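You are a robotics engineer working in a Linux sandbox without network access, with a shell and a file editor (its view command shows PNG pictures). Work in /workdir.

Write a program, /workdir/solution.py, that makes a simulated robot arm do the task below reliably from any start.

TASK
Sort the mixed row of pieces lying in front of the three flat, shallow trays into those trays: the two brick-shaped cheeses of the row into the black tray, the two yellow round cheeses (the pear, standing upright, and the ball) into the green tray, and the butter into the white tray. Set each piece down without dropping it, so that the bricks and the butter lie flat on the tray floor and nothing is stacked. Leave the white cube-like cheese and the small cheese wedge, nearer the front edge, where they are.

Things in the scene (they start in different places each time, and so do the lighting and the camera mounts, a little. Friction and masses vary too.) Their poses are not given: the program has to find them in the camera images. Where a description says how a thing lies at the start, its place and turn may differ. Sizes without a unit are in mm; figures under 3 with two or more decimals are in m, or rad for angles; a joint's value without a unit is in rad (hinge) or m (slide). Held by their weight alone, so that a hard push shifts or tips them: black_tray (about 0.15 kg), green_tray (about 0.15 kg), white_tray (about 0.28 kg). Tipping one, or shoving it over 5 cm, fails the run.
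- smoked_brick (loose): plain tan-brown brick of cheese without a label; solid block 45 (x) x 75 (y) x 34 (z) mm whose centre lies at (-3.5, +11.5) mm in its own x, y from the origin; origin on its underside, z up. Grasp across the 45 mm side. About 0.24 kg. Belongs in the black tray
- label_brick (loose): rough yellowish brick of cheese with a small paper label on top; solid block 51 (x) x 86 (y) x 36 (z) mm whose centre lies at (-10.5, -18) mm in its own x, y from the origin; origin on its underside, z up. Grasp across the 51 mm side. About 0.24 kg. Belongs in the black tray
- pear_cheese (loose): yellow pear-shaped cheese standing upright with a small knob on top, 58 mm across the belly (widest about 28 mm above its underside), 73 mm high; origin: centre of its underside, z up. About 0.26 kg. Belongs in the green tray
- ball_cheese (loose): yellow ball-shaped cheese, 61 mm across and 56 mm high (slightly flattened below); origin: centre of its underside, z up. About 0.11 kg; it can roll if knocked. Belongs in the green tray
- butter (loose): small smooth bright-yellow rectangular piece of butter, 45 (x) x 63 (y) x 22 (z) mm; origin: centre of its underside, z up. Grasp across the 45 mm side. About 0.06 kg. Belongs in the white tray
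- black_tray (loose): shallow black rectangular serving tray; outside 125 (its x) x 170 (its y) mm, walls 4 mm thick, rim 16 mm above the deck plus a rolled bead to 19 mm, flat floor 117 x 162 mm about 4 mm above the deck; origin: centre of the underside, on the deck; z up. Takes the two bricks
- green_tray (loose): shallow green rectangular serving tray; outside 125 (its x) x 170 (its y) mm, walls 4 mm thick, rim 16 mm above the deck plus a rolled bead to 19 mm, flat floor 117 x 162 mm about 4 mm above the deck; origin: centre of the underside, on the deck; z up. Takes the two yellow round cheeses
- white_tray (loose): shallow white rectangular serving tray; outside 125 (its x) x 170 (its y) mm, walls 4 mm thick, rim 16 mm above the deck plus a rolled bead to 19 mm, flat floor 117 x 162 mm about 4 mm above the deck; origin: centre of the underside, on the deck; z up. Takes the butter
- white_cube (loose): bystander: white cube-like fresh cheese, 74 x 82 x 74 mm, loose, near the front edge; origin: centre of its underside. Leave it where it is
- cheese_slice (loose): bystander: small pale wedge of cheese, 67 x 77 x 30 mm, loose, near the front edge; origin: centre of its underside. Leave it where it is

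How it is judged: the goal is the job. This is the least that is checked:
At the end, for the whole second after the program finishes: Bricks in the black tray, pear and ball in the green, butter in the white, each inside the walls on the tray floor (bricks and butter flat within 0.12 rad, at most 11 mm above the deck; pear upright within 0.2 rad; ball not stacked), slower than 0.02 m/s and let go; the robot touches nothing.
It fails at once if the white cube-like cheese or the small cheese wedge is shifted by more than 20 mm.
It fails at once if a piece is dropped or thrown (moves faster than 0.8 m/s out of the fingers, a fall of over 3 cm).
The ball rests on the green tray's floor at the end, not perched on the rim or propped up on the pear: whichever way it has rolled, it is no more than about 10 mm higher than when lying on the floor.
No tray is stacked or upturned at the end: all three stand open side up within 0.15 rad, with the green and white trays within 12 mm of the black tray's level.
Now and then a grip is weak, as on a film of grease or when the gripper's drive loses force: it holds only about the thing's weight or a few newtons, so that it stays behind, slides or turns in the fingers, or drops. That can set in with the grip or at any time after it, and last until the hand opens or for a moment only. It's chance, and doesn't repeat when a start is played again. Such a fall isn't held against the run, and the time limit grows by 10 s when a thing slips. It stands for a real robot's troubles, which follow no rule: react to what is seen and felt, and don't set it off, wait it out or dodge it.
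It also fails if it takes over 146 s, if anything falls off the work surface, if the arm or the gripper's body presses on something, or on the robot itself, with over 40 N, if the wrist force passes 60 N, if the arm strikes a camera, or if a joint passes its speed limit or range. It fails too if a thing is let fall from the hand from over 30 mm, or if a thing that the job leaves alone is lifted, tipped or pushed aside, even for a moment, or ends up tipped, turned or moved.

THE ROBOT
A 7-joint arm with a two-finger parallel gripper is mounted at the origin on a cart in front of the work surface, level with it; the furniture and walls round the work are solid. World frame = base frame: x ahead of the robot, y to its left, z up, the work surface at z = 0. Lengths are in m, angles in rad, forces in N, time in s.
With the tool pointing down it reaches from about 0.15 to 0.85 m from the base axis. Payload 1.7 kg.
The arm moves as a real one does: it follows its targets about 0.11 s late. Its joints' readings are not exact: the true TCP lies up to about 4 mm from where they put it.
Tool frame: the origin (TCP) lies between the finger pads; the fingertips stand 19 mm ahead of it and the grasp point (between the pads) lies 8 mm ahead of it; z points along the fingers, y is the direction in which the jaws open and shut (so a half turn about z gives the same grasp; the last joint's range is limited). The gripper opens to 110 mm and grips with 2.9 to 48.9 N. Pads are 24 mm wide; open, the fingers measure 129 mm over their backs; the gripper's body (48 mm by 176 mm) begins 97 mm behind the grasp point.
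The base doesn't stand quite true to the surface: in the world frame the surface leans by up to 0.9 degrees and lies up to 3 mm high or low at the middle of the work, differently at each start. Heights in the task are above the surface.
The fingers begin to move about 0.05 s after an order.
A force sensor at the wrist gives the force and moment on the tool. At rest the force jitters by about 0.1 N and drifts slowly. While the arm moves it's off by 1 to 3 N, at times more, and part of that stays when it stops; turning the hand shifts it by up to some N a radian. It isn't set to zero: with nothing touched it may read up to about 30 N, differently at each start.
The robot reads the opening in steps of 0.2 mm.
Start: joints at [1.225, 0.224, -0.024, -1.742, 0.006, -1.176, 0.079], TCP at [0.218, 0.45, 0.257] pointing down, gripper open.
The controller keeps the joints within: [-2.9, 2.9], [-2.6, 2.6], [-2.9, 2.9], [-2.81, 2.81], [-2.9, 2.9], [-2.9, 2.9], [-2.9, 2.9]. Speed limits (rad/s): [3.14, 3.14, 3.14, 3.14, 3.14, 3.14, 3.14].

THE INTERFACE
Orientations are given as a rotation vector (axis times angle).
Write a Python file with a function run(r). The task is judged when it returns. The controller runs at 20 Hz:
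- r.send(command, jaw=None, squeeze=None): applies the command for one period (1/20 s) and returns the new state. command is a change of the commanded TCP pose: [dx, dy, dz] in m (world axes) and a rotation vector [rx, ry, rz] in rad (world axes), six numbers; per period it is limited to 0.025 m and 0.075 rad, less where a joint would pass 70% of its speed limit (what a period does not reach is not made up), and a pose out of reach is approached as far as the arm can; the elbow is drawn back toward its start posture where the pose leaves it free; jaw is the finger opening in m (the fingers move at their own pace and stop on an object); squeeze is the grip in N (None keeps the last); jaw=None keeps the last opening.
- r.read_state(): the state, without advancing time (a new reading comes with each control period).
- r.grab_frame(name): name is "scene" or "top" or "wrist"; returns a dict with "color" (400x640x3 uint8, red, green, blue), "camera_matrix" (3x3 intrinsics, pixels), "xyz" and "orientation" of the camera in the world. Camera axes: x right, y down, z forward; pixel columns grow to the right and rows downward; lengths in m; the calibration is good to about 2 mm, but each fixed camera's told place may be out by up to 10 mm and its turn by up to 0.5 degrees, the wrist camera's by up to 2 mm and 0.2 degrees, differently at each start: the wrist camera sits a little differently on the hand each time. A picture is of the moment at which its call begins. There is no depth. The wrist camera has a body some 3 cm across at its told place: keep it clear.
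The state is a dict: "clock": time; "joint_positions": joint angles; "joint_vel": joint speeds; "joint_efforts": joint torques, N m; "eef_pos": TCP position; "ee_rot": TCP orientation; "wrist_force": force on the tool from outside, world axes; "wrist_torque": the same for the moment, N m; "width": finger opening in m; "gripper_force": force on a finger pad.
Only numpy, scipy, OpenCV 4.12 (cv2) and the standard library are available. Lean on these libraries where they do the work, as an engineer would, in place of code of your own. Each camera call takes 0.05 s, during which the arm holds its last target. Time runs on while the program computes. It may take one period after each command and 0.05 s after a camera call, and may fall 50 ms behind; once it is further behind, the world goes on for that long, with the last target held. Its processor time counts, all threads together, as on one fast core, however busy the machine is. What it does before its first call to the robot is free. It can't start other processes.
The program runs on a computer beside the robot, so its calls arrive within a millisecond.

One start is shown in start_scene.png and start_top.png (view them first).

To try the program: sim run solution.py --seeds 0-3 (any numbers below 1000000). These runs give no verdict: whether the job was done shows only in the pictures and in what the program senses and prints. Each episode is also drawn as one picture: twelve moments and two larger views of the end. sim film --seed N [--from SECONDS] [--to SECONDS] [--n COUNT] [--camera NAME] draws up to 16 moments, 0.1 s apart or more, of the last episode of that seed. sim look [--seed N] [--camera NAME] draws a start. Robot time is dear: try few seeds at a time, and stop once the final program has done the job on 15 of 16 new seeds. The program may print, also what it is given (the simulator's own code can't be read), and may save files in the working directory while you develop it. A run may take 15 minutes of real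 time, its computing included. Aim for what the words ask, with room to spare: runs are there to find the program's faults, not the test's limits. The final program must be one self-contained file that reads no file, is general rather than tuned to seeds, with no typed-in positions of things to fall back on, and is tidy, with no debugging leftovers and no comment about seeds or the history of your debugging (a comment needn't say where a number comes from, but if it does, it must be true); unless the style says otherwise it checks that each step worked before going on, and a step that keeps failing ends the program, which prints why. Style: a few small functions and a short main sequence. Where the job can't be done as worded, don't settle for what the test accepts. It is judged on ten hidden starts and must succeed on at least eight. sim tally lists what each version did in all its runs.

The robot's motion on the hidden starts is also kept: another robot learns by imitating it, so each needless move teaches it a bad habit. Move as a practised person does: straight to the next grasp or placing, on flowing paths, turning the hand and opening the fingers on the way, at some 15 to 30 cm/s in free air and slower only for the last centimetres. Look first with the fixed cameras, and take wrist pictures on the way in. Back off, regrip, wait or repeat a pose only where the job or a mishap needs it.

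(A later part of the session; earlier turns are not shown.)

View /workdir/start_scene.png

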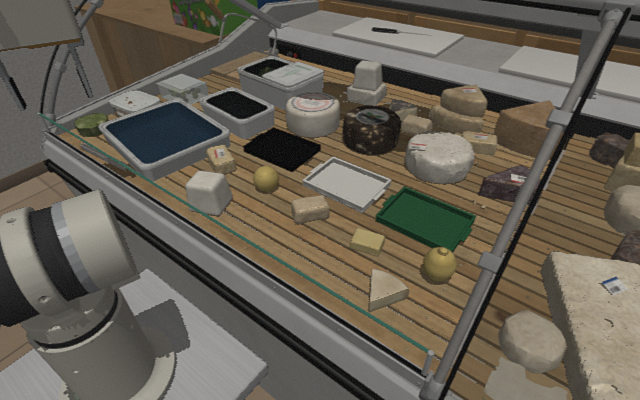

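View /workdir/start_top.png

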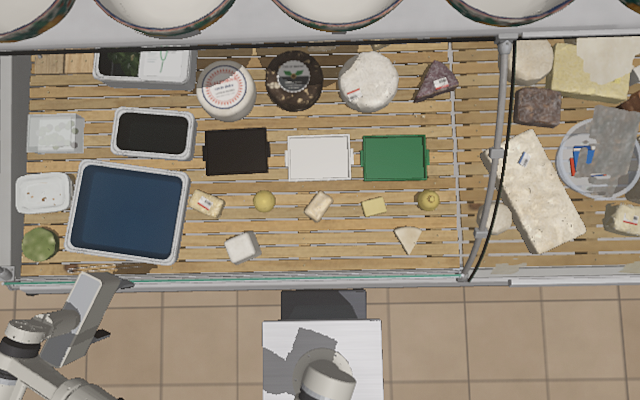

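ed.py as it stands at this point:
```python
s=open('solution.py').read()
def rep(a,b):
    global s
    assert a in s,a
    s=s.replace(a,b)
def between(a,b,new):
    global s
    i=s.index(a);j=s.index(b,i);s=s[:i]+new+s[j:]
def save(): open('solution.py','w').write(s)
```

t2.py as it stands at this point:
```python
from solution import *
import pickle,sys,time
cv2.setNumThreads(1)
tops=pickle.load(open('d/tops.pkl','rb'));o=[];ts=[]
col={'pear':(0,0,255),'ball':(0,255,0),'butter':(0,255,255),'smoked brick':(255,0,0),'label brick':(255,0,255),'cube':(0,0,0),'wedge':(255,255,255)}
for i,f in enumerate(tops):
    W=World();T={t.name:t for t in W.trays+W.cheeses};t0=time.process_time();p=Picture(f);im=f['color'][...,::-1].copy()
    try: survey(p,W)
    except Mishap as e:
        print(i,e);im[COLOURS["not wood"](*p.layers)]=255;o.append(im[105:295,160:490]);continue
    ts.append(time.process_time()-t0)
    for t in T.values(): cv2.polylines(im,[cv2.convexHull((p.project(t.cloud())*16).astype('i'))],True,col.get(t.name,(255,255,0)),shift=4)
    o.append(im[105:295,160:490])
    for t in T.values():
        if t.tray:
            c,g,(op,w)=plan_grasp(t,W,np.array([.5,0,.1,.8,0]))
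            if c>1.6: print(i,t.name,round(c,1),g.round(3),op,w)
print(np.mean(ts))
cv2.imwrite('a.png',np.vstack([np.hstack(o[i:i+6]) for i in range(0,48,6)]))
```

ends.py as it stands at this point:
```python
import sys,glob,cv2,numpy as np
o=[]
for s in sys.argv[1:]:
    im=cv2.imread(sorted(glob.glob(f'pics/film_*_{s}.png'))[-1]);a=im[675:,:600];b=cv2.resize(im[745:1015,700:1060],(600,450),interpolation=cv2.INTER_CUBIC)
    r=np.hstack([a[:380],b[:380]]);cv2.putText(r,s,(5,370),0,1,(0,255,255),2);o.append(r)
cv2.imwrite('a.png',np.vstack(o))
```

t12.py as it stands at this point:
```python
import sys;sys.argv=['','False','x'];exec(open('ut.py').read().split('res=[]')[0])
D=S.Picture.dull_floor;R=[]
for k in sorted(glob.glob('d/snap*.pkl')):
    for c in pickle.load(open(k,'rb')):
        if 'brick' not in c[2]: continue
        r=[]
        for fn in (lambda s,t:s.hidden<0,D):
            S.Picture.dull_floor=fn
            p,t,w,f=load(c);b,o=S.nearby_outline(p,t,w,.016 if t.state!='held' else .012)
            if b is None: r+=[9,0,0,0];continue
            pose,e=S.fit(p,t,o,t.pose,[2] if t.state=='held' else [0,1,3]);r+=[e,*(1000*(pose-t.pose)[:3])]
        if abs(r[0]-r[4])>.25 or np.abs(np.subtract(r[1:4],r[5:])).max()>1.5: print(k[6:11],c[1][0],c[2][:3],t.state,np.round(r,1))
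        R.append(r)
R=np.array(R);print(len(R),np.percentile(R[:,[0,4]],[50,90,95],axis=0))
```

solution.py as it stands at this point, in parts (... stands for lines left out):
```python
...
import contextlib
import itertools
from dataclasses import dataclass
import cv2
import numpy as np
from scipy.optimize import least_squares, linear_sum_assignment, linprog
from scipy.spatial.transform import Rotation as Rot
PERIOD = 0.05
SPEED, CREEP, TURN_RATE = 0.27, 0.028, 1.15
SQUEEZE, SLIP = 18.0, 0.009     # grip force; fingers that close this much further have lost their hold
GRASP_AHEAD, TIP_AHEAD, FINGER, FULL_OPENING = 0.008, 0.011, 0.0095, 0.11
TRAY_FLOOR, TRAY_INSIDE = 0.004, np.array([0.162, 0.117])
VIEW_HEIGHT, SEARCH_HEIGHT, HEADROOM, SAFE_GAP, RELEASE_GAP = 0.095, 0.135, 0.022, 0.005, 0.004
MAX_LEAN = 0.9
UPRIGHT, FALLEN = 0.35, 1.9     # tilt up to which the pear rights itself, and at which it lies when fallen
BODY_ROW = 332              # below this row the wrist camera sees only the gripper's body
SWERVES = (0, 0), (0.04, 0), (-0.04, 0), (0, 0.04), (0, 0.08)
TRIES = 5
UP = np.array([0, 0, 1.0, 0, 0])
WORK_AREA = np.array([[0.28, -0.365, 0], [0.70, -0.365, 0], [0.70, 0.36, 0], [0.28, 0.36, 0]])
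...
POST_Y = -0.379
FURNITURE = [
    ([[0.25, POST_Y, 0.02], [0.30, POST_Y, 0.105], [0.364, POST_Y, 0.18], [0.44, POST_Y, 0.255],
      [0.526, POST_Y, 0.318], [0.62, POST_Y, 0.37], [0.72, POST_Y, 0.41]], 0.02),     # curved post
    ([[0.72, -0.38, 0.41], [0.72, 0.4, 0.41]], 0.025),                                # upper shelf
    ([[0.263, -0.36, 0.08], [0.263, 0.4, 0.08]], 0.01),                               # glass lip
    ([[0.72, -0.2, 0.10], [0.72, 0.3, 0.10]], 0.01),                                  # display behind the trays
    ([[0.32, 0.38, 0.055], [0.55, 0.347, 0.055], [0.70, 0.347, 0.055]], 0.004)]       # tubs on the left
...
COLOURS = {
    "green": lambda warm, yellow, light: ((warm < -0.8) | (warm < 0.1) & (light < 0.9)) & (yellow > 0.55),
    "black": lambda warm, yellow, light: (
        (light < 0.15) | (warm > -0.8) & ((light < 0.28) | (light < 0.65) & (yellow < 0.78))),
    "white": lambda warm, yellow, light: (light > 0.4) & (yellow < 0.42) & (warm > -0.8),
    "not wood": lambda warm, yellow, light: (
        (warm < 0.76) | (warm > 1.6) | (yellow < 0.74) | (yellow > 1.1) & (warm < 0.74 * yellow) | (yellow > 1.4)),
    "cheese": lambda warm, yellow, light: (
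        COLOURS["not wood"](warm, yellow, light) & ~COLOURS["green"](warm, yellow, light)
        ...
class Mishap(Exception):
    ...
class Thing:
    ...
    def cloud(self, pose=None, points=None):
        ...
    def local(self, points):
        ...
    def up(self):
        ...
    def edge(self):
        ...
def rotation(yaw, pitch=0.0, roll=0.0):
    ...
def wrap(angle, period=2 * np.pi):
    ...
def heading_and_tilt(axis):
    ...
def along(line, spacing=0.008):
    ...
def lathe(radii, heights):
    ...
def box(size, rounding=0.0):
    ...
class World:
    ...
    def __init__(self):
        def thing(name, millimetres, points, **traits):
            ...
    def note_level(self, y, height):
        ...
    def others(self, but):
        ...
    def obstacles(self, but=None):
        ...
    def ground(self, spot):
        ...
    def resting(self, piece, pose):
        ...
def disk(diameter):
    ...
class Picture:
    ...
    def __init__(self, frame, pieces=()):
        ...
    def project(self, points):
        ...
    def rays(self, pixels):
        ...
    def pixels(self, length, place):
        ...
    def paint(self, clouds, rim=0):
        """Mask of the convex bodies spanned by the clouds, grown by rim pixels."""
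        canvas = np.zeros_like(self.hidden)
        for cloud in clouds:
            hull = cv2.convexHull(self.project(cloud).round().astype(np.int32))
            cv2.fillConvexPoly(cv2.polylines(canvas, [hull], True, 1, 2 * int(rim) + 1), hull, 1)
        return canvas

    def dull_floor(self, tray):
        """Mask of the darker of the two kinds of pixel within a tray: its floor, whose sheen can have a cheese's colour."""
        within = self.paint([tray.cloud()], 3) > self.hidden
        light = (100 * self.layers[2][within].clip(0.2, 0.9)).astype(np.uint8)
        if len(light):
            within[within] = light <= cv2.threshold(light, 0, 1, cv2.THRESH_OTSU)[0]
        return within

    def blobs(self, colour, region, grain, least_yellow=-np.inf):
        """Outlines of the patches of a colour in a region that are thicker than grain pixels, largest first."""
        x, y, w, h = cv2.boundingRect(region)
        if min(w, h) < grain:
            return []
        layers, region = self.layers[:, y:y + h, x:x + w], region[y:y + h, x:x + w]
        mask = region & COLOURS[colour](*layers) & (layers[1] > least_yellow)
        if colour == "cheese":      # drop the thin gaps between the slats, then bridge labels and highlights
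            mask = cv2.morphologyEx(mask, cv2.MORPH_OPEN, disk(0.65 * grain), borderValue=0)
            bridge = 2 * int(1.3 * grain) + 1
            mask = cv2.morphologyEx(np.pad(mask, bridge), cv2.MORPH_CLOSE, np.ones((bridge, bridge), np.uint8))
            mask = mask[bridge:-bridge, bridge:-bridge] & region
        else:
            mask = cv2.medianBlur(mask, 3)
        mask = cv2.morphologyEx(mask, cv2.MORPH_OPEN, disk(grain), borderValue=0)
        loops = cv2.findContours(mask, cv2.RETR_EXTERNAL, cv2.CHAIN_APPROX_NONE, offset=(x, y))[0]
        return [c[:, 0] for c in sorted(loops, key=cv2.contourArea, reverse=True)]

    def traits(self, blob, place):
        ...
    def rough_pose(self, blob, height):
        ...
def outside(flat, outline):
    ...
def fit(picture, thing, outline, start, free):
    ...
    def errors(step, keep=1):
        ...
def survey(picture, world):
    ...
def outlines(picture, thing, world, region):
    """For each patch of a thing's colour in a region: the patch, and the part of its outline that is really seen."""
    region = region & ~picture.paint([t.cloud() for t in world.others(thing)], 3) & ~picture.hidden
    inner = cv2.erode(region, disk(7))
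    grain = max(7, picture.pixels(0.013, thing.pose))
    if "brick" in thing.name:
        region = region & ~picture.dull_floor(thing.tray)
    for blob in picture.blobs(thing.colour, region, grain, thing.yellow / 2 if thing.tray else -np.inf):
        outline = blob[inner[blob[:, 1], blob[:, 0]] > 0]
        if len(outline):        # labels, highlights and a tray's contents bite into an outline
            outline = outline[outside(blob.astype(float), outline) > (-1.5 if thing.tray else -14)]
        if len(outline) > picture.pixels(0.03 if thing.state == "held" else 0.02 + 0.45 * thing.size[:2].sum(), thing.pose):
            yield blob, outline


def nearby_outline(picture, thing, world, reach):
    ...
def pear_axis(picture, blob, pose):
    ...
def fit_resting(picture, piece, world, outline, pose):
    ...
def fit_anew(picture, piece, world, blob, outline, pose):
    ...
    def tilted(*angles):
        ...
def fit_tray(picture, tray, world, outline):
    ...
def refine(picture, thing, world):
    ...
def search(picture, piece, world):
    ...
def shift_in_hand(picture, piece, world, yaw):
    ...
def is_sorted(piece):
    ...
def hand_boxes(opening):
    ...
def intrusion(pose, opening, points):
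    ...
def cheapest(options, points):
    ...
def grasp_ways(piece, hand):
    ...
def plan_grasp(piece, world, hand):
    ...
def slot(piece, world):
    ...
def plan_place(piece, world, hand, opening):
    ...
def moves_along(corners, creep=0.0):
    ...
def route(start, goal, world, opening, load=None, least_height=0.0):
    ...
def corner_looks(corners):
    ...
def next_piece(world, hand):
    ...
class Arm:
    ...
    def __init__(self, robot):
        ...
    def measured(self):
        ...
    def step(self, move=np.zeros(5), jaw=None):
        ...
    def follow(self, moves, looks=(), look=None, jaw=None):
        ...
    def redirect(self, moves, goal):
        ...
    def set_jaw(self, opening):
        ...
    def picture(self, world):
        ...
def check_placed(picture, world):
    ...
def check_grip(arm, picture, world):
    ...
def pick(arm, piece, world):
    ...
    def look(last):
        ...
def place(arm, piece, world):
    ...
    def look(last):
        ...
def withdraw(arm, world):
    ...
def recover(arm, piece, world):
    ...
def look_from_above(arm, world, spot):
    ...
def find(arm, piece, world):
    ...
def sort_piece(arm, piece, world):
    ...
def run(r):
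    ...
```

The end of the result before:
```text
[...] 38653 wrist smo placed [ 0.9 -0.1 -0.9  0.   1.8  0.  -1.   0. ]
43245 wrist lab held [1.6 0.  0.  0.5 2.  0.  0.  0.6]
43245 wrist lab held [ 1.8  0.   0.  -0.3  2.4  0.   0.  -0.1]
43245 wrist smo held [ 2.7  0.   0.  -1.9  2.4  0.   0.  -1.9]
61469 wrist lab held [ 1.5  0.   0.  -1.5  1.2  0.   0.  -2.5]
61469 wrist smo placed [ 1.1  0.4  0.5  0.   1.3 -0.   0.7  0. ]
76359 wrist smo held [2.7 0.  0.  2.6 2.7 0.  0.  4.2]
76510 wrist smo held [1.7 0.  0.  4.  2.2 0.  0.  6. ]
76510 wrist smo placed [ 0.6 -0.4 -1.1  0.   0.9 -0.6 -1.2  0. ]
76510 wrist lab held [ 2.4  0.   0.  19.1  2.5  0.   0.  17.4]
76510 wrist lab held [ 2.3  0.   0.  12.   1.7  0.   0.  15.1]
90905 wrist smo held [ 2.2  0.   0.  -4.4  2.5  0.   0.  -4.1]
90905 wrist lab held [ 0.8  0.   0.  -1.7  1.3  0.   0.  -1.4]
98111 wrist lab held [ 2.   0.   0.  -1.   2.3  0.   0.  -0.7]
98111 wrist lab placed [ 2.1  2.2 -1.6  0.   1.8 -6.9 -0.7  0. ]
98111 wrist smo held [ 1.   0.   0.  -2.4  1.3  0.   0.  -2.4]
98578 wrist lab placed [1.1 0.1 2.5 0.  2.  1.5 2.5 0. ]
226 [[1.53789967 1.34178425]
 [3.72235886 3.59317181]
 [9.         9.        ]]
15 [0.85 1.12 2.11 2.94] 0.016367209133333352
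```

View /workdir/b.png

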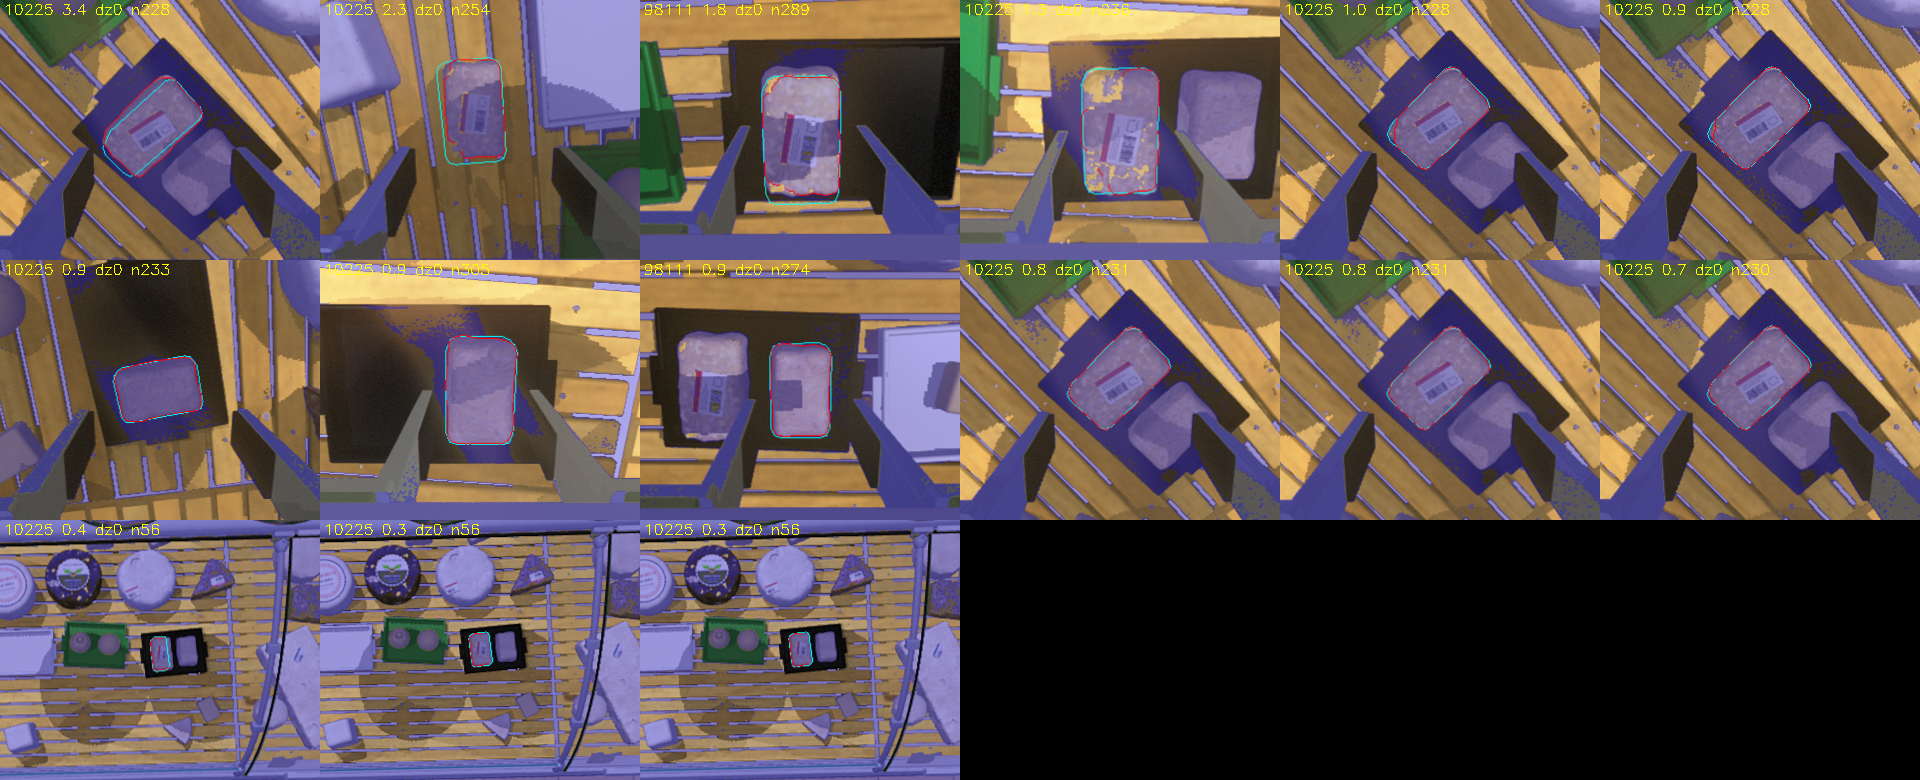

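```bash
cd /workdir && python3 - <<'E'
from ed import *
between("    def dull_floor","    def blobs",'''    def unlike(self, thing):
        """Mask of what is too pale to be a piece or, for a brick, no brighter than the sheen on its tray's floor."""
        _, yellow, light = self.layers
        mask = yellow < (thing.yellow / 2 if thing.tray else -np.inf)
        if "brick" in thing.name:
            within = self.paint([thing.tray.cloud()], 3) > self.hidden
            floor = light[within & (light < 0.7)]
            if len(floor) > 300:
                mask |= within & (light < np.percentile(floor, PC) + MG)
        return mask

''')
rep("grain, least_yellow=-np.inf):","grain, without=None):")
rep('''        layers, region = self.layers[:, y:y + h, x:x + w], region[y:y + h, x:x + w]
        mask = region & COLOURS[colour](*layers) & (layers[1] > least_yellow)
''','''        layers, region = self.layers[:, y:y + h, x:x + w], region[y:y + h, x:x + w]
        mask = region & COLOURS[colour](*layers)
        if without is not None:
            mask[without[y:y + h, x:x + w]] = 0
''')
rep('''    if "brick" in thing.name:
        region = region & ~picture.dull_floor(thing.tray)
''','')
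rep("grain, thing.yellow / 2 if thing.tray else -np.inf)","grain, picture.unlike(thing))")
save()
E
cat > t12.py <<'E'
import sys;P=[float(a) for a in sys.argv[1:]];sys.argv=['','False','x'];exec(open('ut.py').read().split('res=[]')[0])
R=[]
for k in sorted(glob.glob('d/snap*.pkl')):
    for c in pickle.load(open(k,'rb')):
        if 'brick' not in c[2]: continue
        r=[]
        for S.PC,S.MG in ((0,0),P):
            p,t,w,f=load(c);b,o=S.nearby_outline(p,t,w,.016 if t.state!='held' else .012)
            if b is None: r+=[9,0,0,0];continue
            pose,e=S.fit(p,t,o,t.pose,[2] if t.state=='held' else [0,1,3]);r+=[e,*(1000*(pose-t.pose)[:3])]
        if abs(r[0]-r[4])>.3 or np.abs(np.subtract(r[1:4],r[5:])).max()>1.5: print(k[6:11],c[1][0],c[2][:3],t.state,np.round(r,1))
        R.append(r)
E
for a in "80 .06" "70 .12"; do echo $a; python3 t12.py $a; done
```

```text
80 .06
10225 wrist smo held [ 1.7  0.   0.  -0.   1.2  0.   0.   0.2]
10225 wrist smo placed [ 2.8 -0.4 -0.8  0.   0.7 -0.2 -0.   0. ]
10225 wrist smo lost [ 2.8 -3.5  2.7  0.   1.  -1.9  1.   0. ]
10225 wrist lab held [ 2.4  0.   0.  -0.4  1.8  0.   0.  -2.5]
10225 wrist lab placed [ 3.2 -3.3 -3.3  0.   1.2 -0.1 -0.2  0. ]
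10225 wrist lab lost [ 3.8 -2.   6.4  0.   2.2 -3.2  4.4  0. ]
10225 top lab lost [  0.3 -12.4   3.2   0.    0.4 -11.6   1.2   0. ]
10225 wrist lab lost [ 2.7 -3.2  3.4  0.   0.8  6.5 10.4  0. ]
10225 wrist lab lost [ 9.   0.   0.   0.   1.   6.7 10.2  0. ]
10225 top lab lost [ 0.2  0.3 -0.1  0.   0.3  1.6 -2.3  0. ]
10225 wrist lab lost [ 2.4 -2.9  0.3  0.   0.9  6.1 10.4  0. ]
10225 wrist lab lost [ 1.8  1.4  2.1  0.   1.1  6.2 10.1  0. ]
10225 top lab lost [ 0.3 -0.3  0.1  0.   0.3  1.  -2.   0. ]
10225 wrist lab lost [ 2.6 -3.8  1.2  0.   0.9  6.3 10.3  0. ]
21173 wrist lab placed [ 1.9  1.9  0.4  0.   1.1  0.8 -0.1  0. ]
21173 wrist lab lost [1.7 2.8 0.7 0.  1.  1.4 0.2 0. ]
21173 wrist lab lost [ 1.4  6.6 -9.4  0.   0.7  5.5 -9.8  0. ]
21173 wrist lab lost [ 1.5  6.5 -9.4  0.   0.8  5.4 -9.9  0. ]
21173 wrist lab lost [  1.6   6.9  -9.7   0.    0.7   5.5 -10.2   0. ]
21173 wrist lab lost [  1.6   6.8  -9.5   0.    0.7   5.6 -10.2   0. ]
21173 wrist lab lost [  1.5   6.8  -9.4   0.    0.7   5.7 -10.1   0. ]
21173 wrist lab lost [  1.6   6.7  -9.6   0.    0.7   5.6 -10.2   0. ]
21173 wrist lab lost [ 1.5  6.8 -9.   0.   0.7  5.6 -9.9  0. ]
43245 wrist lab held [ 1.8  0.   0.  -0.3  1.4  0.   0.   0.7]
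98111 wrist lab placed [ 2.1  2.2 -1.6  0.   1.3  0.9 -0.9  0. ]
98111 wrist smo placed [ 0.8  0.1 -0.2  0.   0.5  0.1 -0.3  0. ]
98578 wrist lab placed [1.1 0.1 2.5 0.  1.9 0.2 3.  0. ]
70 .12
10225 wrist smo held [ 1.7  0.   0.  -0.   1.2  0.   0.   0.1]
10225 wrist smo placed [ 2.8 -0.4 -0.8  0.   0.7 -0.2  0.   0. ]
10225 wrist smo lost [ 2.8 -3.5  2.7  0.   0.8 -1.8  1.2  0. ]
10225 wrist lab held [ 2.4  0.   0.  -0.4  1.6  0.   0.  -2. ]
10225 wrist lab placed [ 3.2 -3.3 -3.3  0.   1.1  0.  -0.2  0. ]
10225 wrist lab lost [ 3.8 -2.   6.4  0.   2.7 -2.   6.   0. ]
10225 wrist lab lost [ 2.7 -3.2  3.4  0.   0.7  6.6 10.3  0. ]
10225 wrist lab lost [ 9.   0.   0.   0.   1.   6.6 10.3  0. ]
10225 wrist lab lost [ 2.4 -2.9  0.3  0.   0.8  6.2 10.4  0. ]
10225 wrist lab lost [ 1.8  1.4  2.1  0.   1.   6.1 10.4  0. ]
10225 wrist lab lost [ 2.6 -3.8  1.2  0.   0.8  6.3 10.3  0. ]
21173 wrist lab placed [ 1.9  1.9  0.4  0.   1.2  0.8 -0.1  0. ]
21173 wrist lab lost [1.7 2.8 0.7 0.  1.  1.4 0.2 0. ]
21173 wrist lab lost [  1.4   6.6  -9.4   0.    0.6   5.5 -10.1   0. ]
21173 wrist lab lost [ 1.5  6.5 -9.4  0.   0.7  5.4 -9.9  0. ]
21173 wrist lab lost [  1.6   6.9  -9.7   0.    0.6   5.4 -10.2   0. ]
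21173 wrist lab lost [  1.6   6.8  -9.5   0.    0.7   5.6 -10.2   0. ]
21173 wrist lab lost [  1.5   6.8  -9.4   0.    0.7   5.7 -10.1   0. ]
21173 wrist lab lost [  1.6   6.7  -9.6   0.    0.7   5.6 -10.2   0. ]
21173 wrist lab lost [ 1.5  6.8 -9.   0.   0.6  5.6 -9.8  0. ]
43245 wrist lab held [ 1.8  0.   0.  -0.3  1.4  0.   0.   0.2]
98111 wrist lab placed [ 2.1  2.2 -1.6  0.   1.4  0.1 -0.9  0. ]
```

```bash
cd /workdir && python3 - <<'E'
from ed import *
rep("floor, PC) + MG","floor, 70) + 0.12")
save()
E
cp solution.py src.py; grep -v '#DEV' src.py > solution.py; python3 t2.py | tail -1; diff v15.py solution.py; sim run solution.py --seeds 301,400-404 | grep -v drawn; python3 ends.py 301 400 401; cp a.png b.png; python3 ends.py 402 403 404
```

View /workdir/b.png

View /workdir/a.png

```text
0.11549809772916662
232c232,243
<     def blobs(self, colour, region, grain, least_yellow=-np.inf):
---
>     def unlike(self, thing):
>         """Mask of what is too pale to be a piece or, for a brick, no brighter than the sheen on its tray's floor."""
>         _, yellow, light = self.layers
>         mask = yellow < (thing.yellow / 2 if thing.tray else -np.inf)
>         if "brick" in thing.name:
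>             within = self.paint([thing.tray.cloud()], 3) > self.hidden
>             floor = light[within & (light < 0.7)]
>             if len(floor) > 300:
>                 mask |= within & (light < np.percentile(floor, 70) + 0.12)
>         return mask
> 
>     def blobs(self, colour, region, grain, without=None):
238c249,251
<         mask = region & COLOURS[colour](*layers) & (layers[1] > least_yellow)
---
>         mask = region & COLOURS[colour](*layers)
>         if without is not None:
>             mask[without[y:y + h, x:x + w]] = 0
319c332
<     for blob in picture.blobs(thing.colour, region, grain, thing.yellow / 2 if thing.tray else -np.inf):
---
>     for blob in picture.blobs(thing.colour, region, grain, picture.unlike(thing)):
seed 301: ran (31.65 s)
  peaks (forces smoothed over 0.04 s; joint_speed as a share of its limit): {'wrist_N': 20.01, 'joint_speed': 0.2}
  printed:
    All five pieces are in their trays.
seed 400: ran (30.29 s, 0.34 s of it while the program computed)
  peaks (forces smoothed over 0.04 s; joint_speed as a share of its limit): {'wrist_N': 18.22, 'joint_speed': 0.39}
  printed:
    All five pieces are in their trays.
seed 401: ran (31.48 s, 0.08 s of it while the program computed)
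  peaks (forces smoothed over 0.04 s; joint_speed as a share of its limit): {'wrist_N': 19.86, 'joint_speed': 0.45}
  printed:
    All five pieces are in their trays.
seed 402: ran (29.5 s, 0.1 s of it while the program computed)
  peaks (forces smoothed over 0.04 s; joint_speed as a share of its limit): {'wrist_N': 17.61, 'joint_speed': 0.37}
  printed:
    All five pieces are in their trays.
seed 403: ran (30.05 s)
  peaks (forces smoothed over 0.04 s; joint_speed as a share of its limit): {'wrist_N': 18.9, 'joint_speed': 0.38}
  printed:
    All five pieces are in their trays.
seed 404: ran (30.52 s, 0.07 s of it while the program computed)
  peaks (forces smoothed over 0.04 s; joint_speed as a share of its limit): {'wrist_N': 15.69, 'joint_speed': 0.4}
  printed:
    All five pieces are in their trays.
6 run
```

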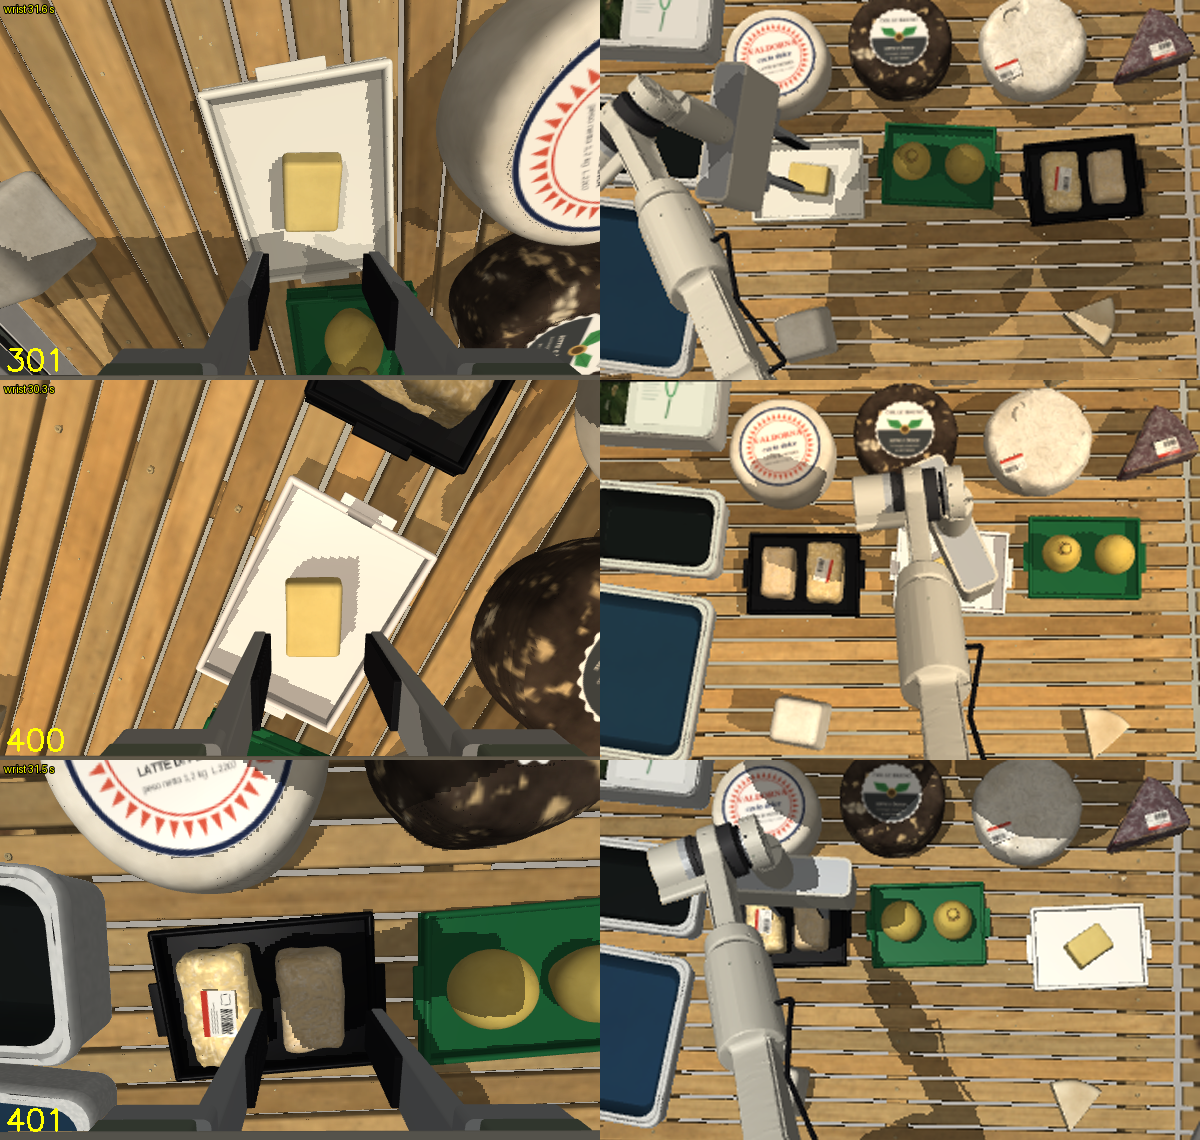

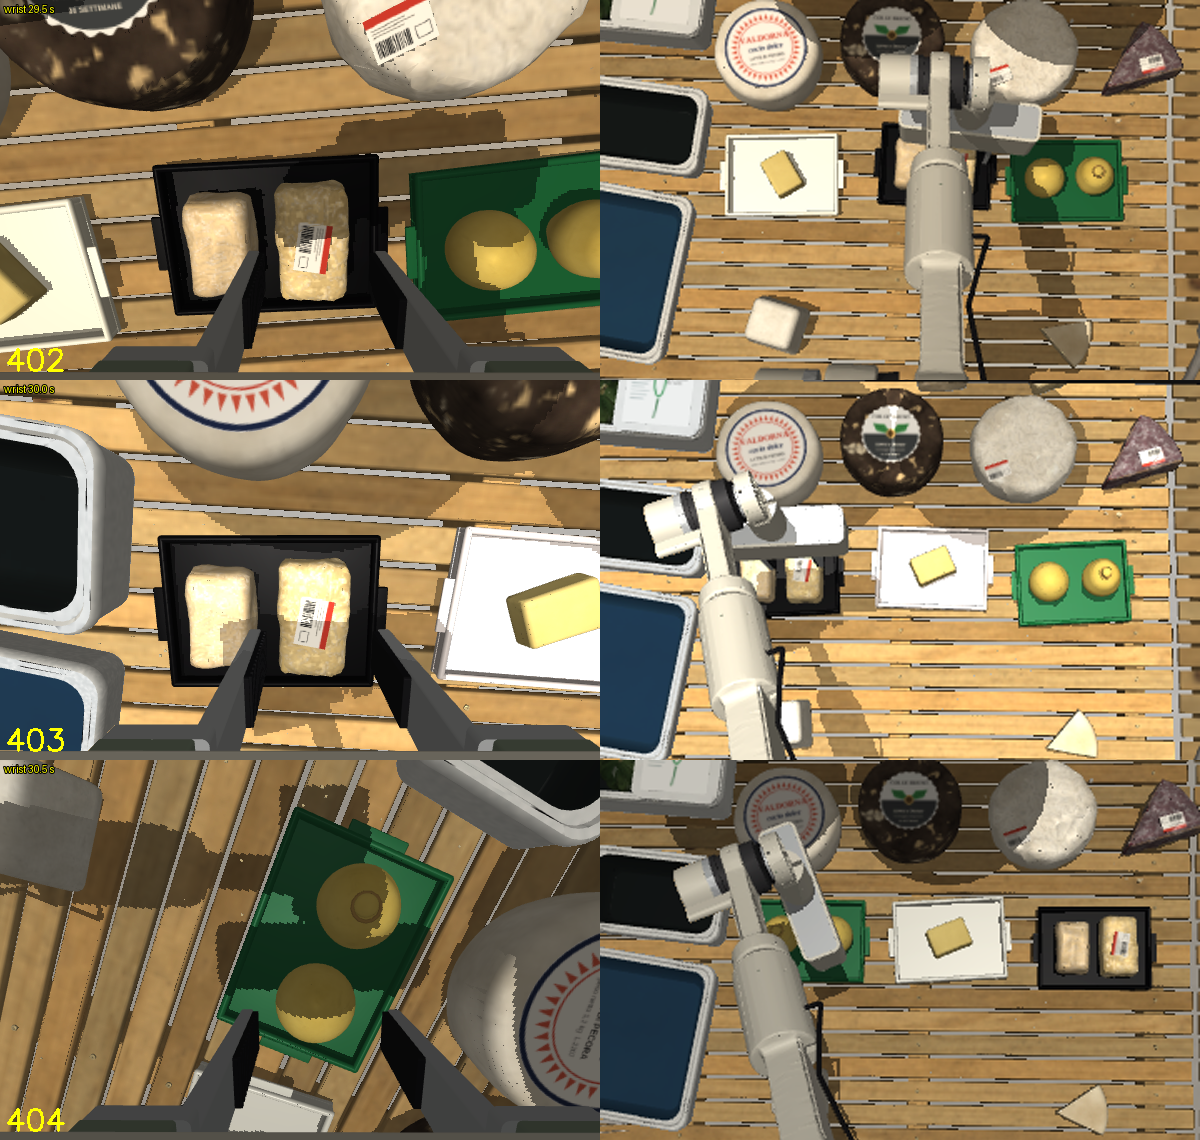

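```bash
cd /workdir && sim run solution.py --seeds 405-410 | grep -v drawn; python3 ends.py 405 406 407; cp a.png b.png; python3 ends.py 408 409 410
```

View /workdir/b.png

View /workdir/a.png

```text
seed 405: ran (36.46 s, 0.11 s of it while the program computed)
  peaks (forces smoothed over 0.04 s; joint_speed as a share of its limit): {'wrist_N': 16.17, 'joint_speed': 0.45}
  printed:
    label brick: it is not seen standing properly in its tray.
    pear: it is not seen standing properly in its tray.
    ball: it slipped out of the fingers.
    All five pieces are in their trays.
seed 406: ran (39.2 s, 0.05 s of it while the program computed)
  peaks (forces smoothed over 0.04 s; joint_speed as a share of its limit): {'wrist_N': 16.3, 'joint_speed': 0.43}
  printed:
    smoked brick: it slipped out of the fingers.
    smoked brick: it slipped out of the fingers.
    All five pieces are in their trays.
seed 407: ran (30.87 s, 0.07 s of it while the program computed)
  peaks (forces smoothed over 0.04 s; joint_speed as a share of its limit): {'wrist_N': 18.07, 'joint_speed': 0.39}
  printed:
    All five pieces are in their trays.
seed 408: ran (30.62 s, 0.12 s of it while the program computed)
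  peaks (forces smoothed over 0.04 s; joint_speed as a share of its limit): {'wrist_N': 16.29, 'joint_speed': 0.41}
  printed:
    All five pieces are in their trays.
seed 409: ran (29.27 s, 0.12 s of it while the program computed)
  peaks (forces smoothed over 0.04 s; joint_speed as a share of its limit): {'wrist_N': 16.29, 'joint_speed': 0.44}
  printed:
    All five pieces are in their trays.
seed 410: ran (34.7 s)
  peaks (forces smoothed over 0.04 s; joint_speed as a share of its limit): {'wrist_N': 16.33, 'joint_speed': 0.38}
  printed:
    butter: it slipped out of the fingers.
    All five pieces are in their trays.
6 run
```

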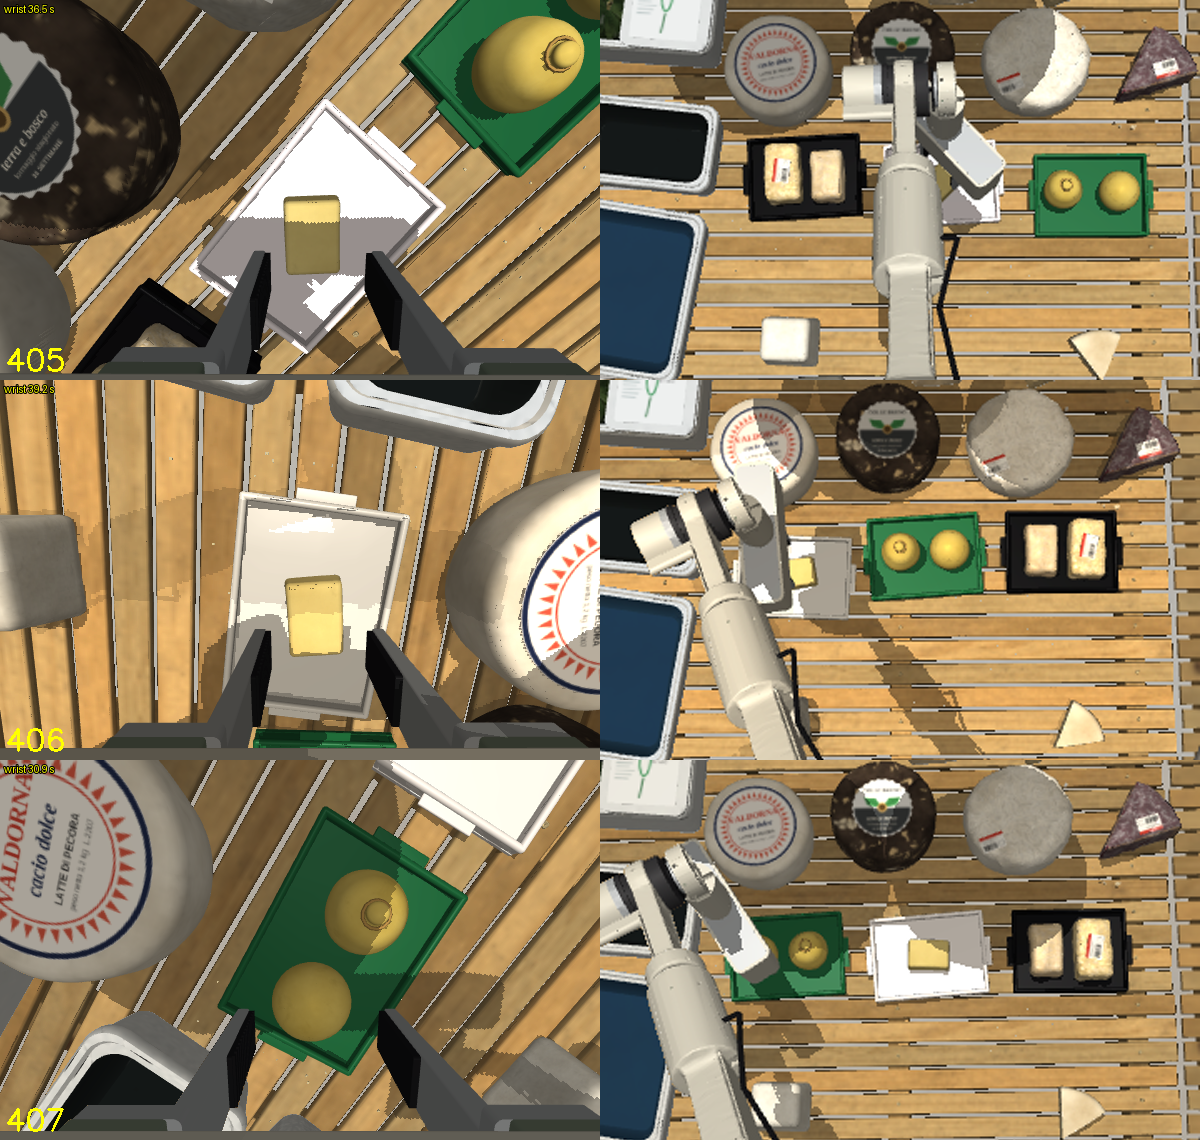

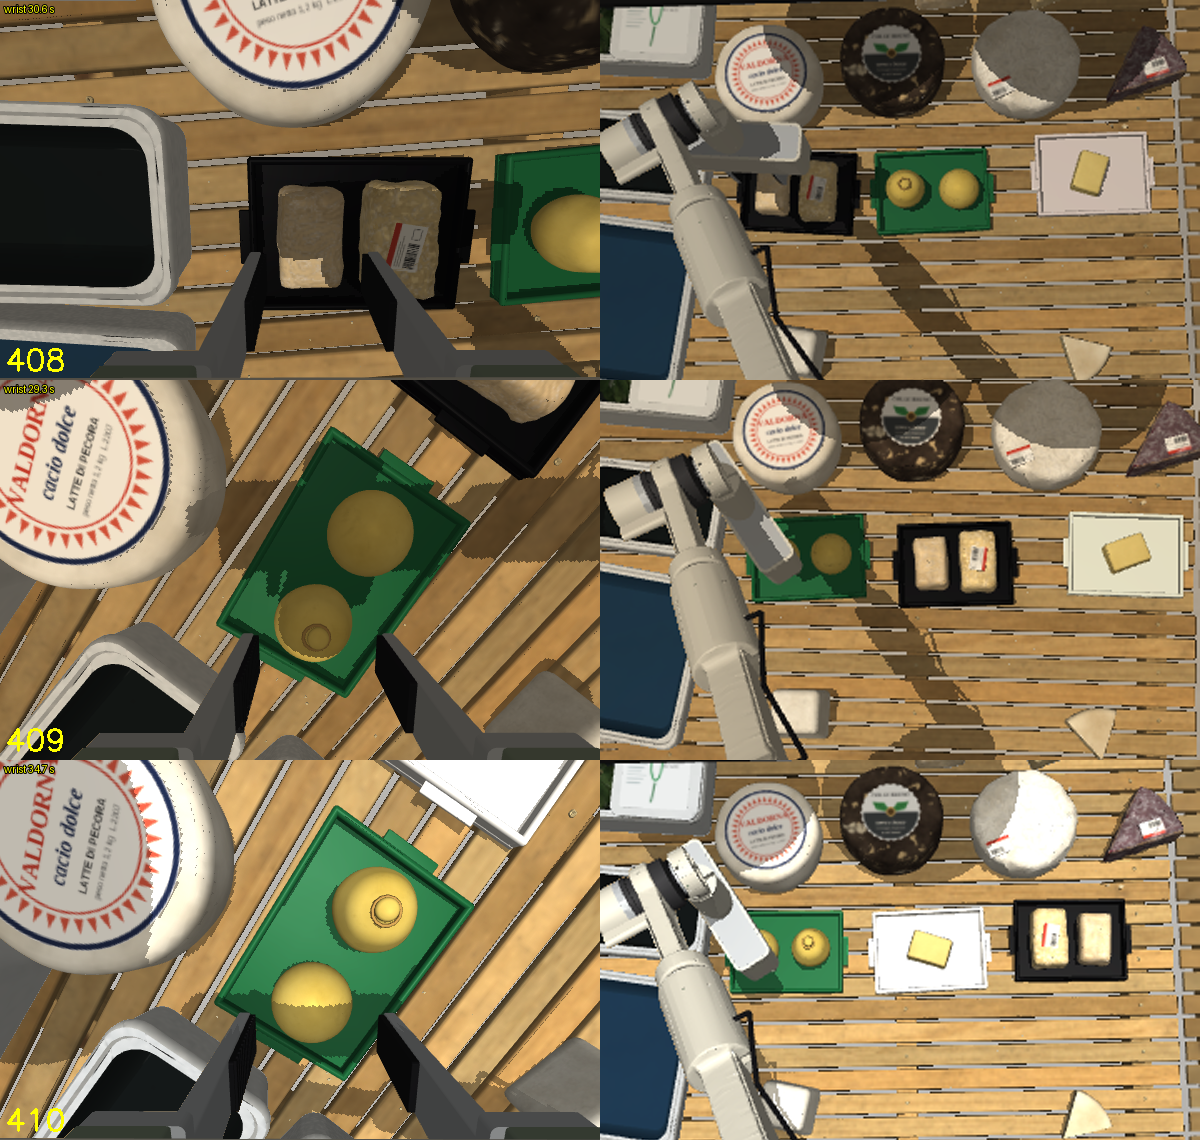

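```bash
cd /workdir && cp pics/film_*_405.png c.png; sim run solution.py --seeds 411-415 | grep -v drawn; python3 ends.py 411 412 413; cp a.png b.png; python3 ends.py 414 415; sim tally | tail -4
```

View /workdir/c.png

View /workdir/b.png

View /workdir/a.png

```text
seed 411: ran (32.56 s, 0.06 s of it while the program computed)
  peaks (forces smoothed over 0.04 s; joint_speed as a share of its limit): {'wrist_N': 16.55, 'joint_speed': 0.47}
  printed:
    butter: it slipped out of the fingers.
    All five pieces are in their trays.
seed 412: ran (29.9 s, 0.05 s of it while the program computed)
  peaks (forces smoothed over 0.04 s; joint_speed as a share of its limit): {'wrist_N': 17.32, 'joint_speed': 0.39}
  printed:
    All five pieces are in their trays.
seed 413: ran (30.97 s, 0.07 s of it while the program computed)
  peaks (forces smoothed over 0.04 s; joint_speed as a share of its limit): {'wrist_N': 16.47, 'joint_speed': 0.47}
  printed:
    All five pieces are in their trays.
seed 414: ran (33.19 s, 0.09 s of it while the program computed)
  peaks (forces smoothed over 0.04 s; joint_speed as a share of its limit): {'wrist_N': 19.47, 'joint_speed': 0.33}
  printed:
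    ball: it shifted in the fingers.
    All five pieces are in their trays.
seed 415: ran (29.65 s)
  peaks (forces smoothed over 0.04 s; joint_speed as a share of its limit): {'wrist_N': 15.89, 'joint_speed': 0.46}
  printed:
    All five pieces are in their trays.
5 run
version 14, solution.py: 16 runs, on seeds 200-215; peak wrist force 21 N, highest fall 0 mm, largest shift of a thing to be left alone 0 mm
version 15, solution.py: 6 runs, on seeds 210,300-304; peak wrist force 21 N, highest fall 0 mm, largest shift of a thing to be left alone 0 mm
version 16, dev.py: 2 runs, on seeds 206,301; peak wrist force 19 N, highest fall 0 mm, largest shift of a thing to be left alone 0 mm
version 17, solution.py as it stands: 17 runs, on seeds 301,400-415; peak wrist force 20 N, highest fall 0 mm, largest shift of a thing to be left alone 0 mm
```

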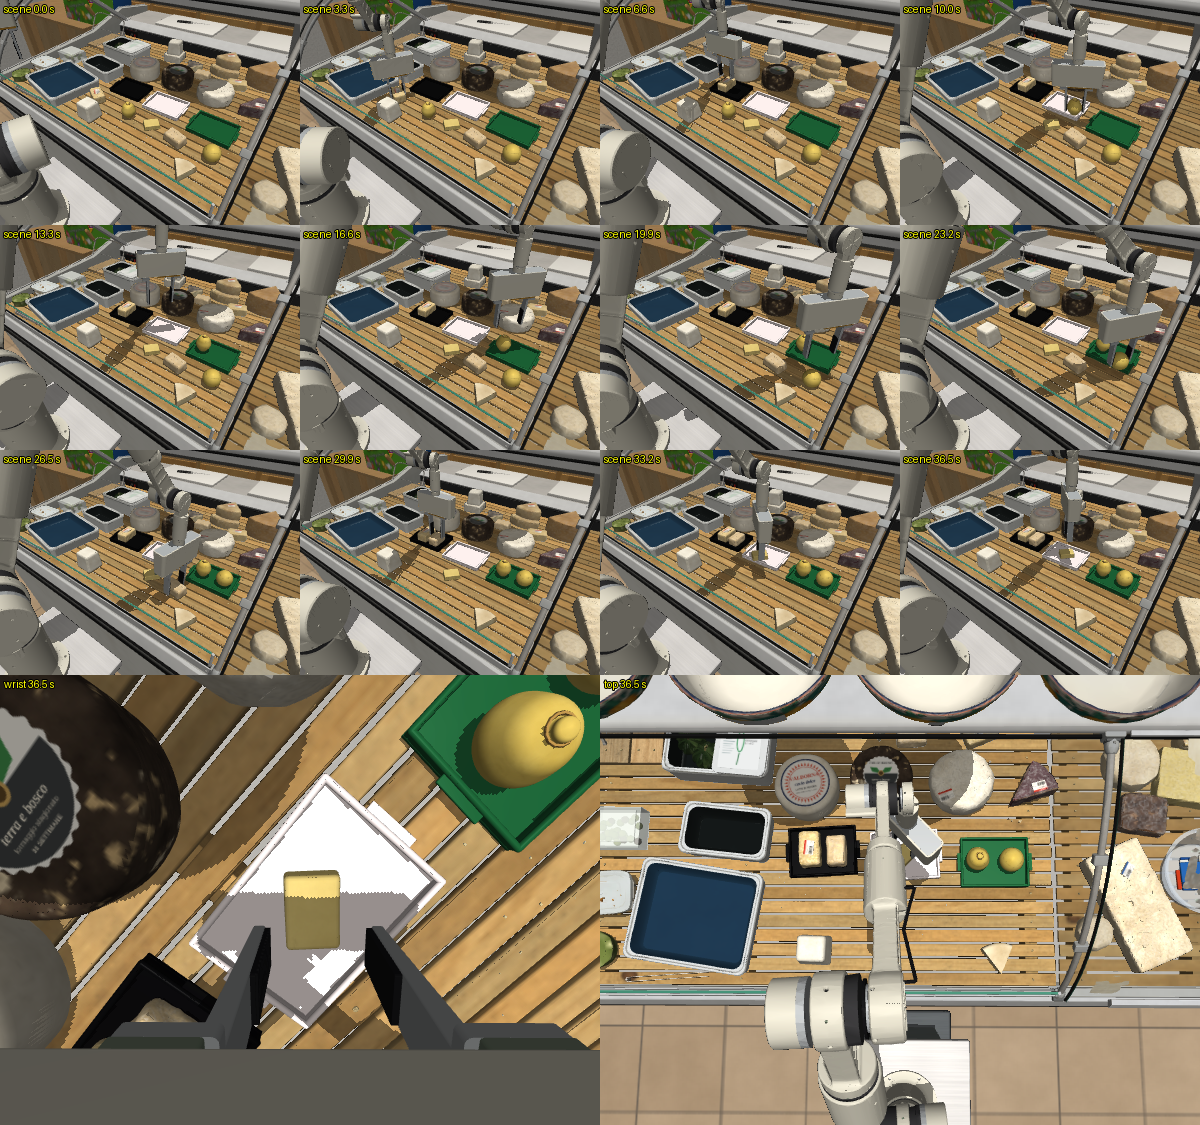

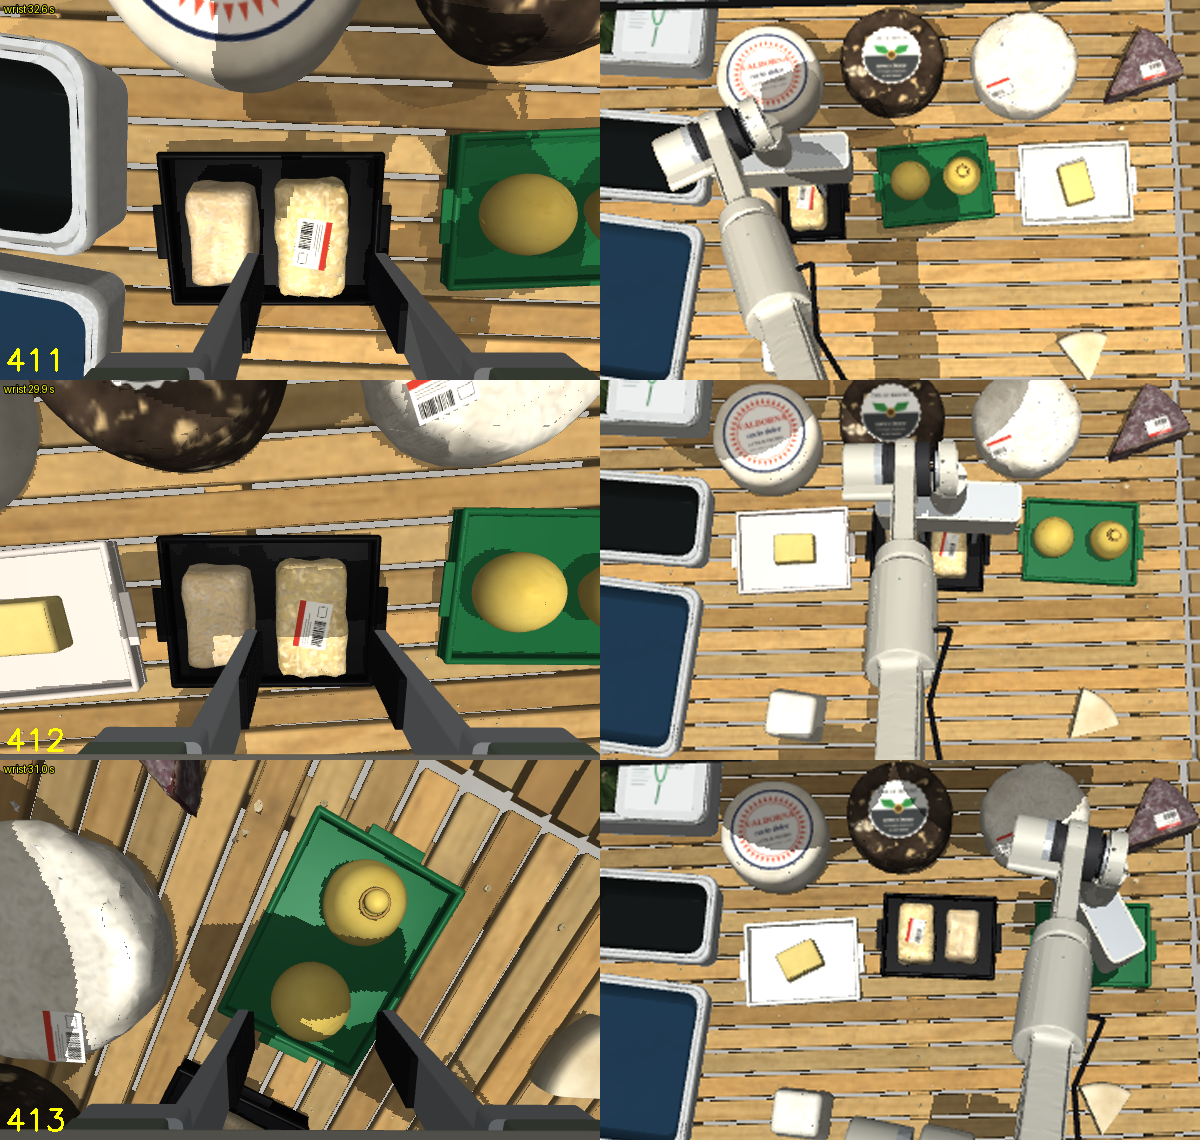

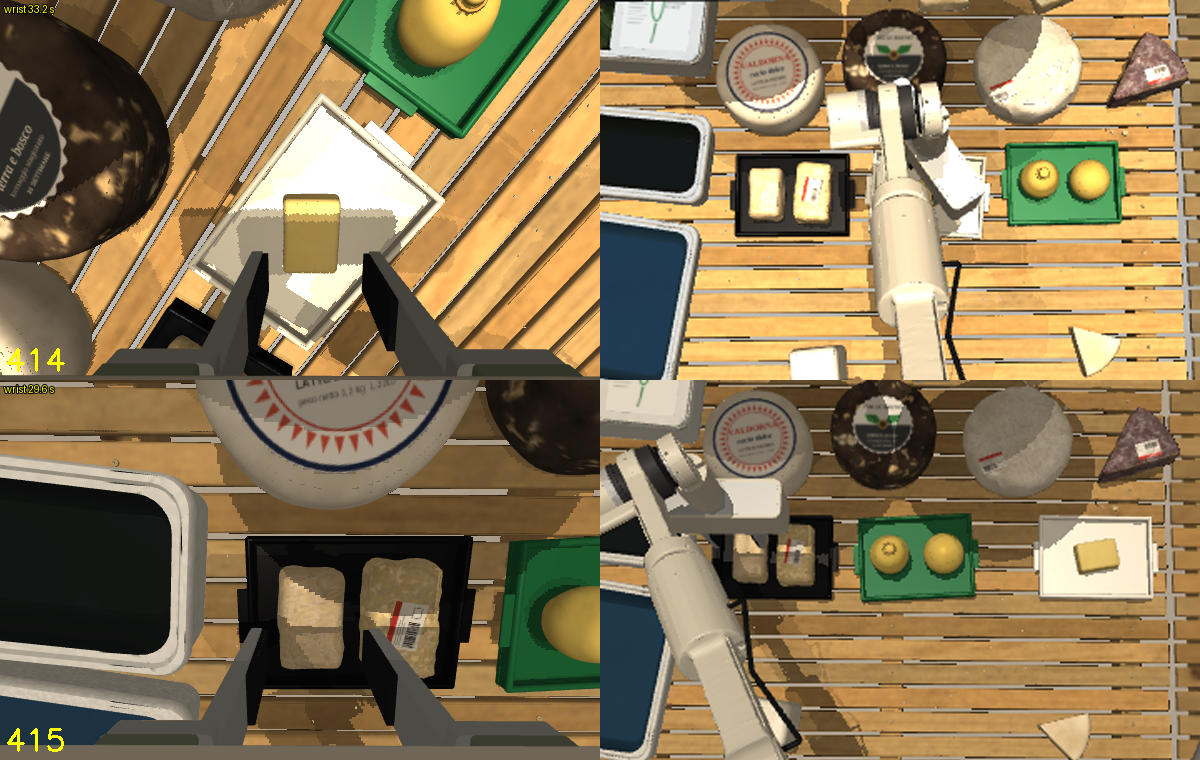

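```bash
cd /workdir && grep -n "DEV\|seed\|open(\|pickle" solution.py; grep -n "print(" solution.py; wc -l solution.py; tail -22 solution.py
```

```text
684:            print(f"{piece.name}: it is not seen standing properly in its tray.")
822:        return print(f"Stopped: {why}.")
825:            return print(f"Stopped: the {piece.name} failed {TRIES} times, for the reasons above.")
830:            print(f"{piece.name}: {why}.")
832:    print("All five pieces are in their trays.")
832 solution.py
    if all(p.state in ("placed", "sorted") for p in world.pieces):
        withdraw(arm, world)


def run(r):
    cv2.setNumThreads(1)
    world = World()
    arm = Arm(r)
    try:
        survey(Picture(r.grab_frame("top")), world)
    except Mishap as why:
        return print(f"Stopped: {why}.")
    while piece := next_piece(world, arm.pose):
        if piece.mishaps >= TRIES:
            return print(f"Stopped: the {piece.name} failed {TRIES} times, for the reasons above.")
        try:
            sort_piece(arm, piece, world)
        except Mishap as why:
            piece.mishaps += 1
            print(f"{piece.name}: {why}.")
            recover(arm, piece, world)
    print("All five pieces are in their trays.")
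```

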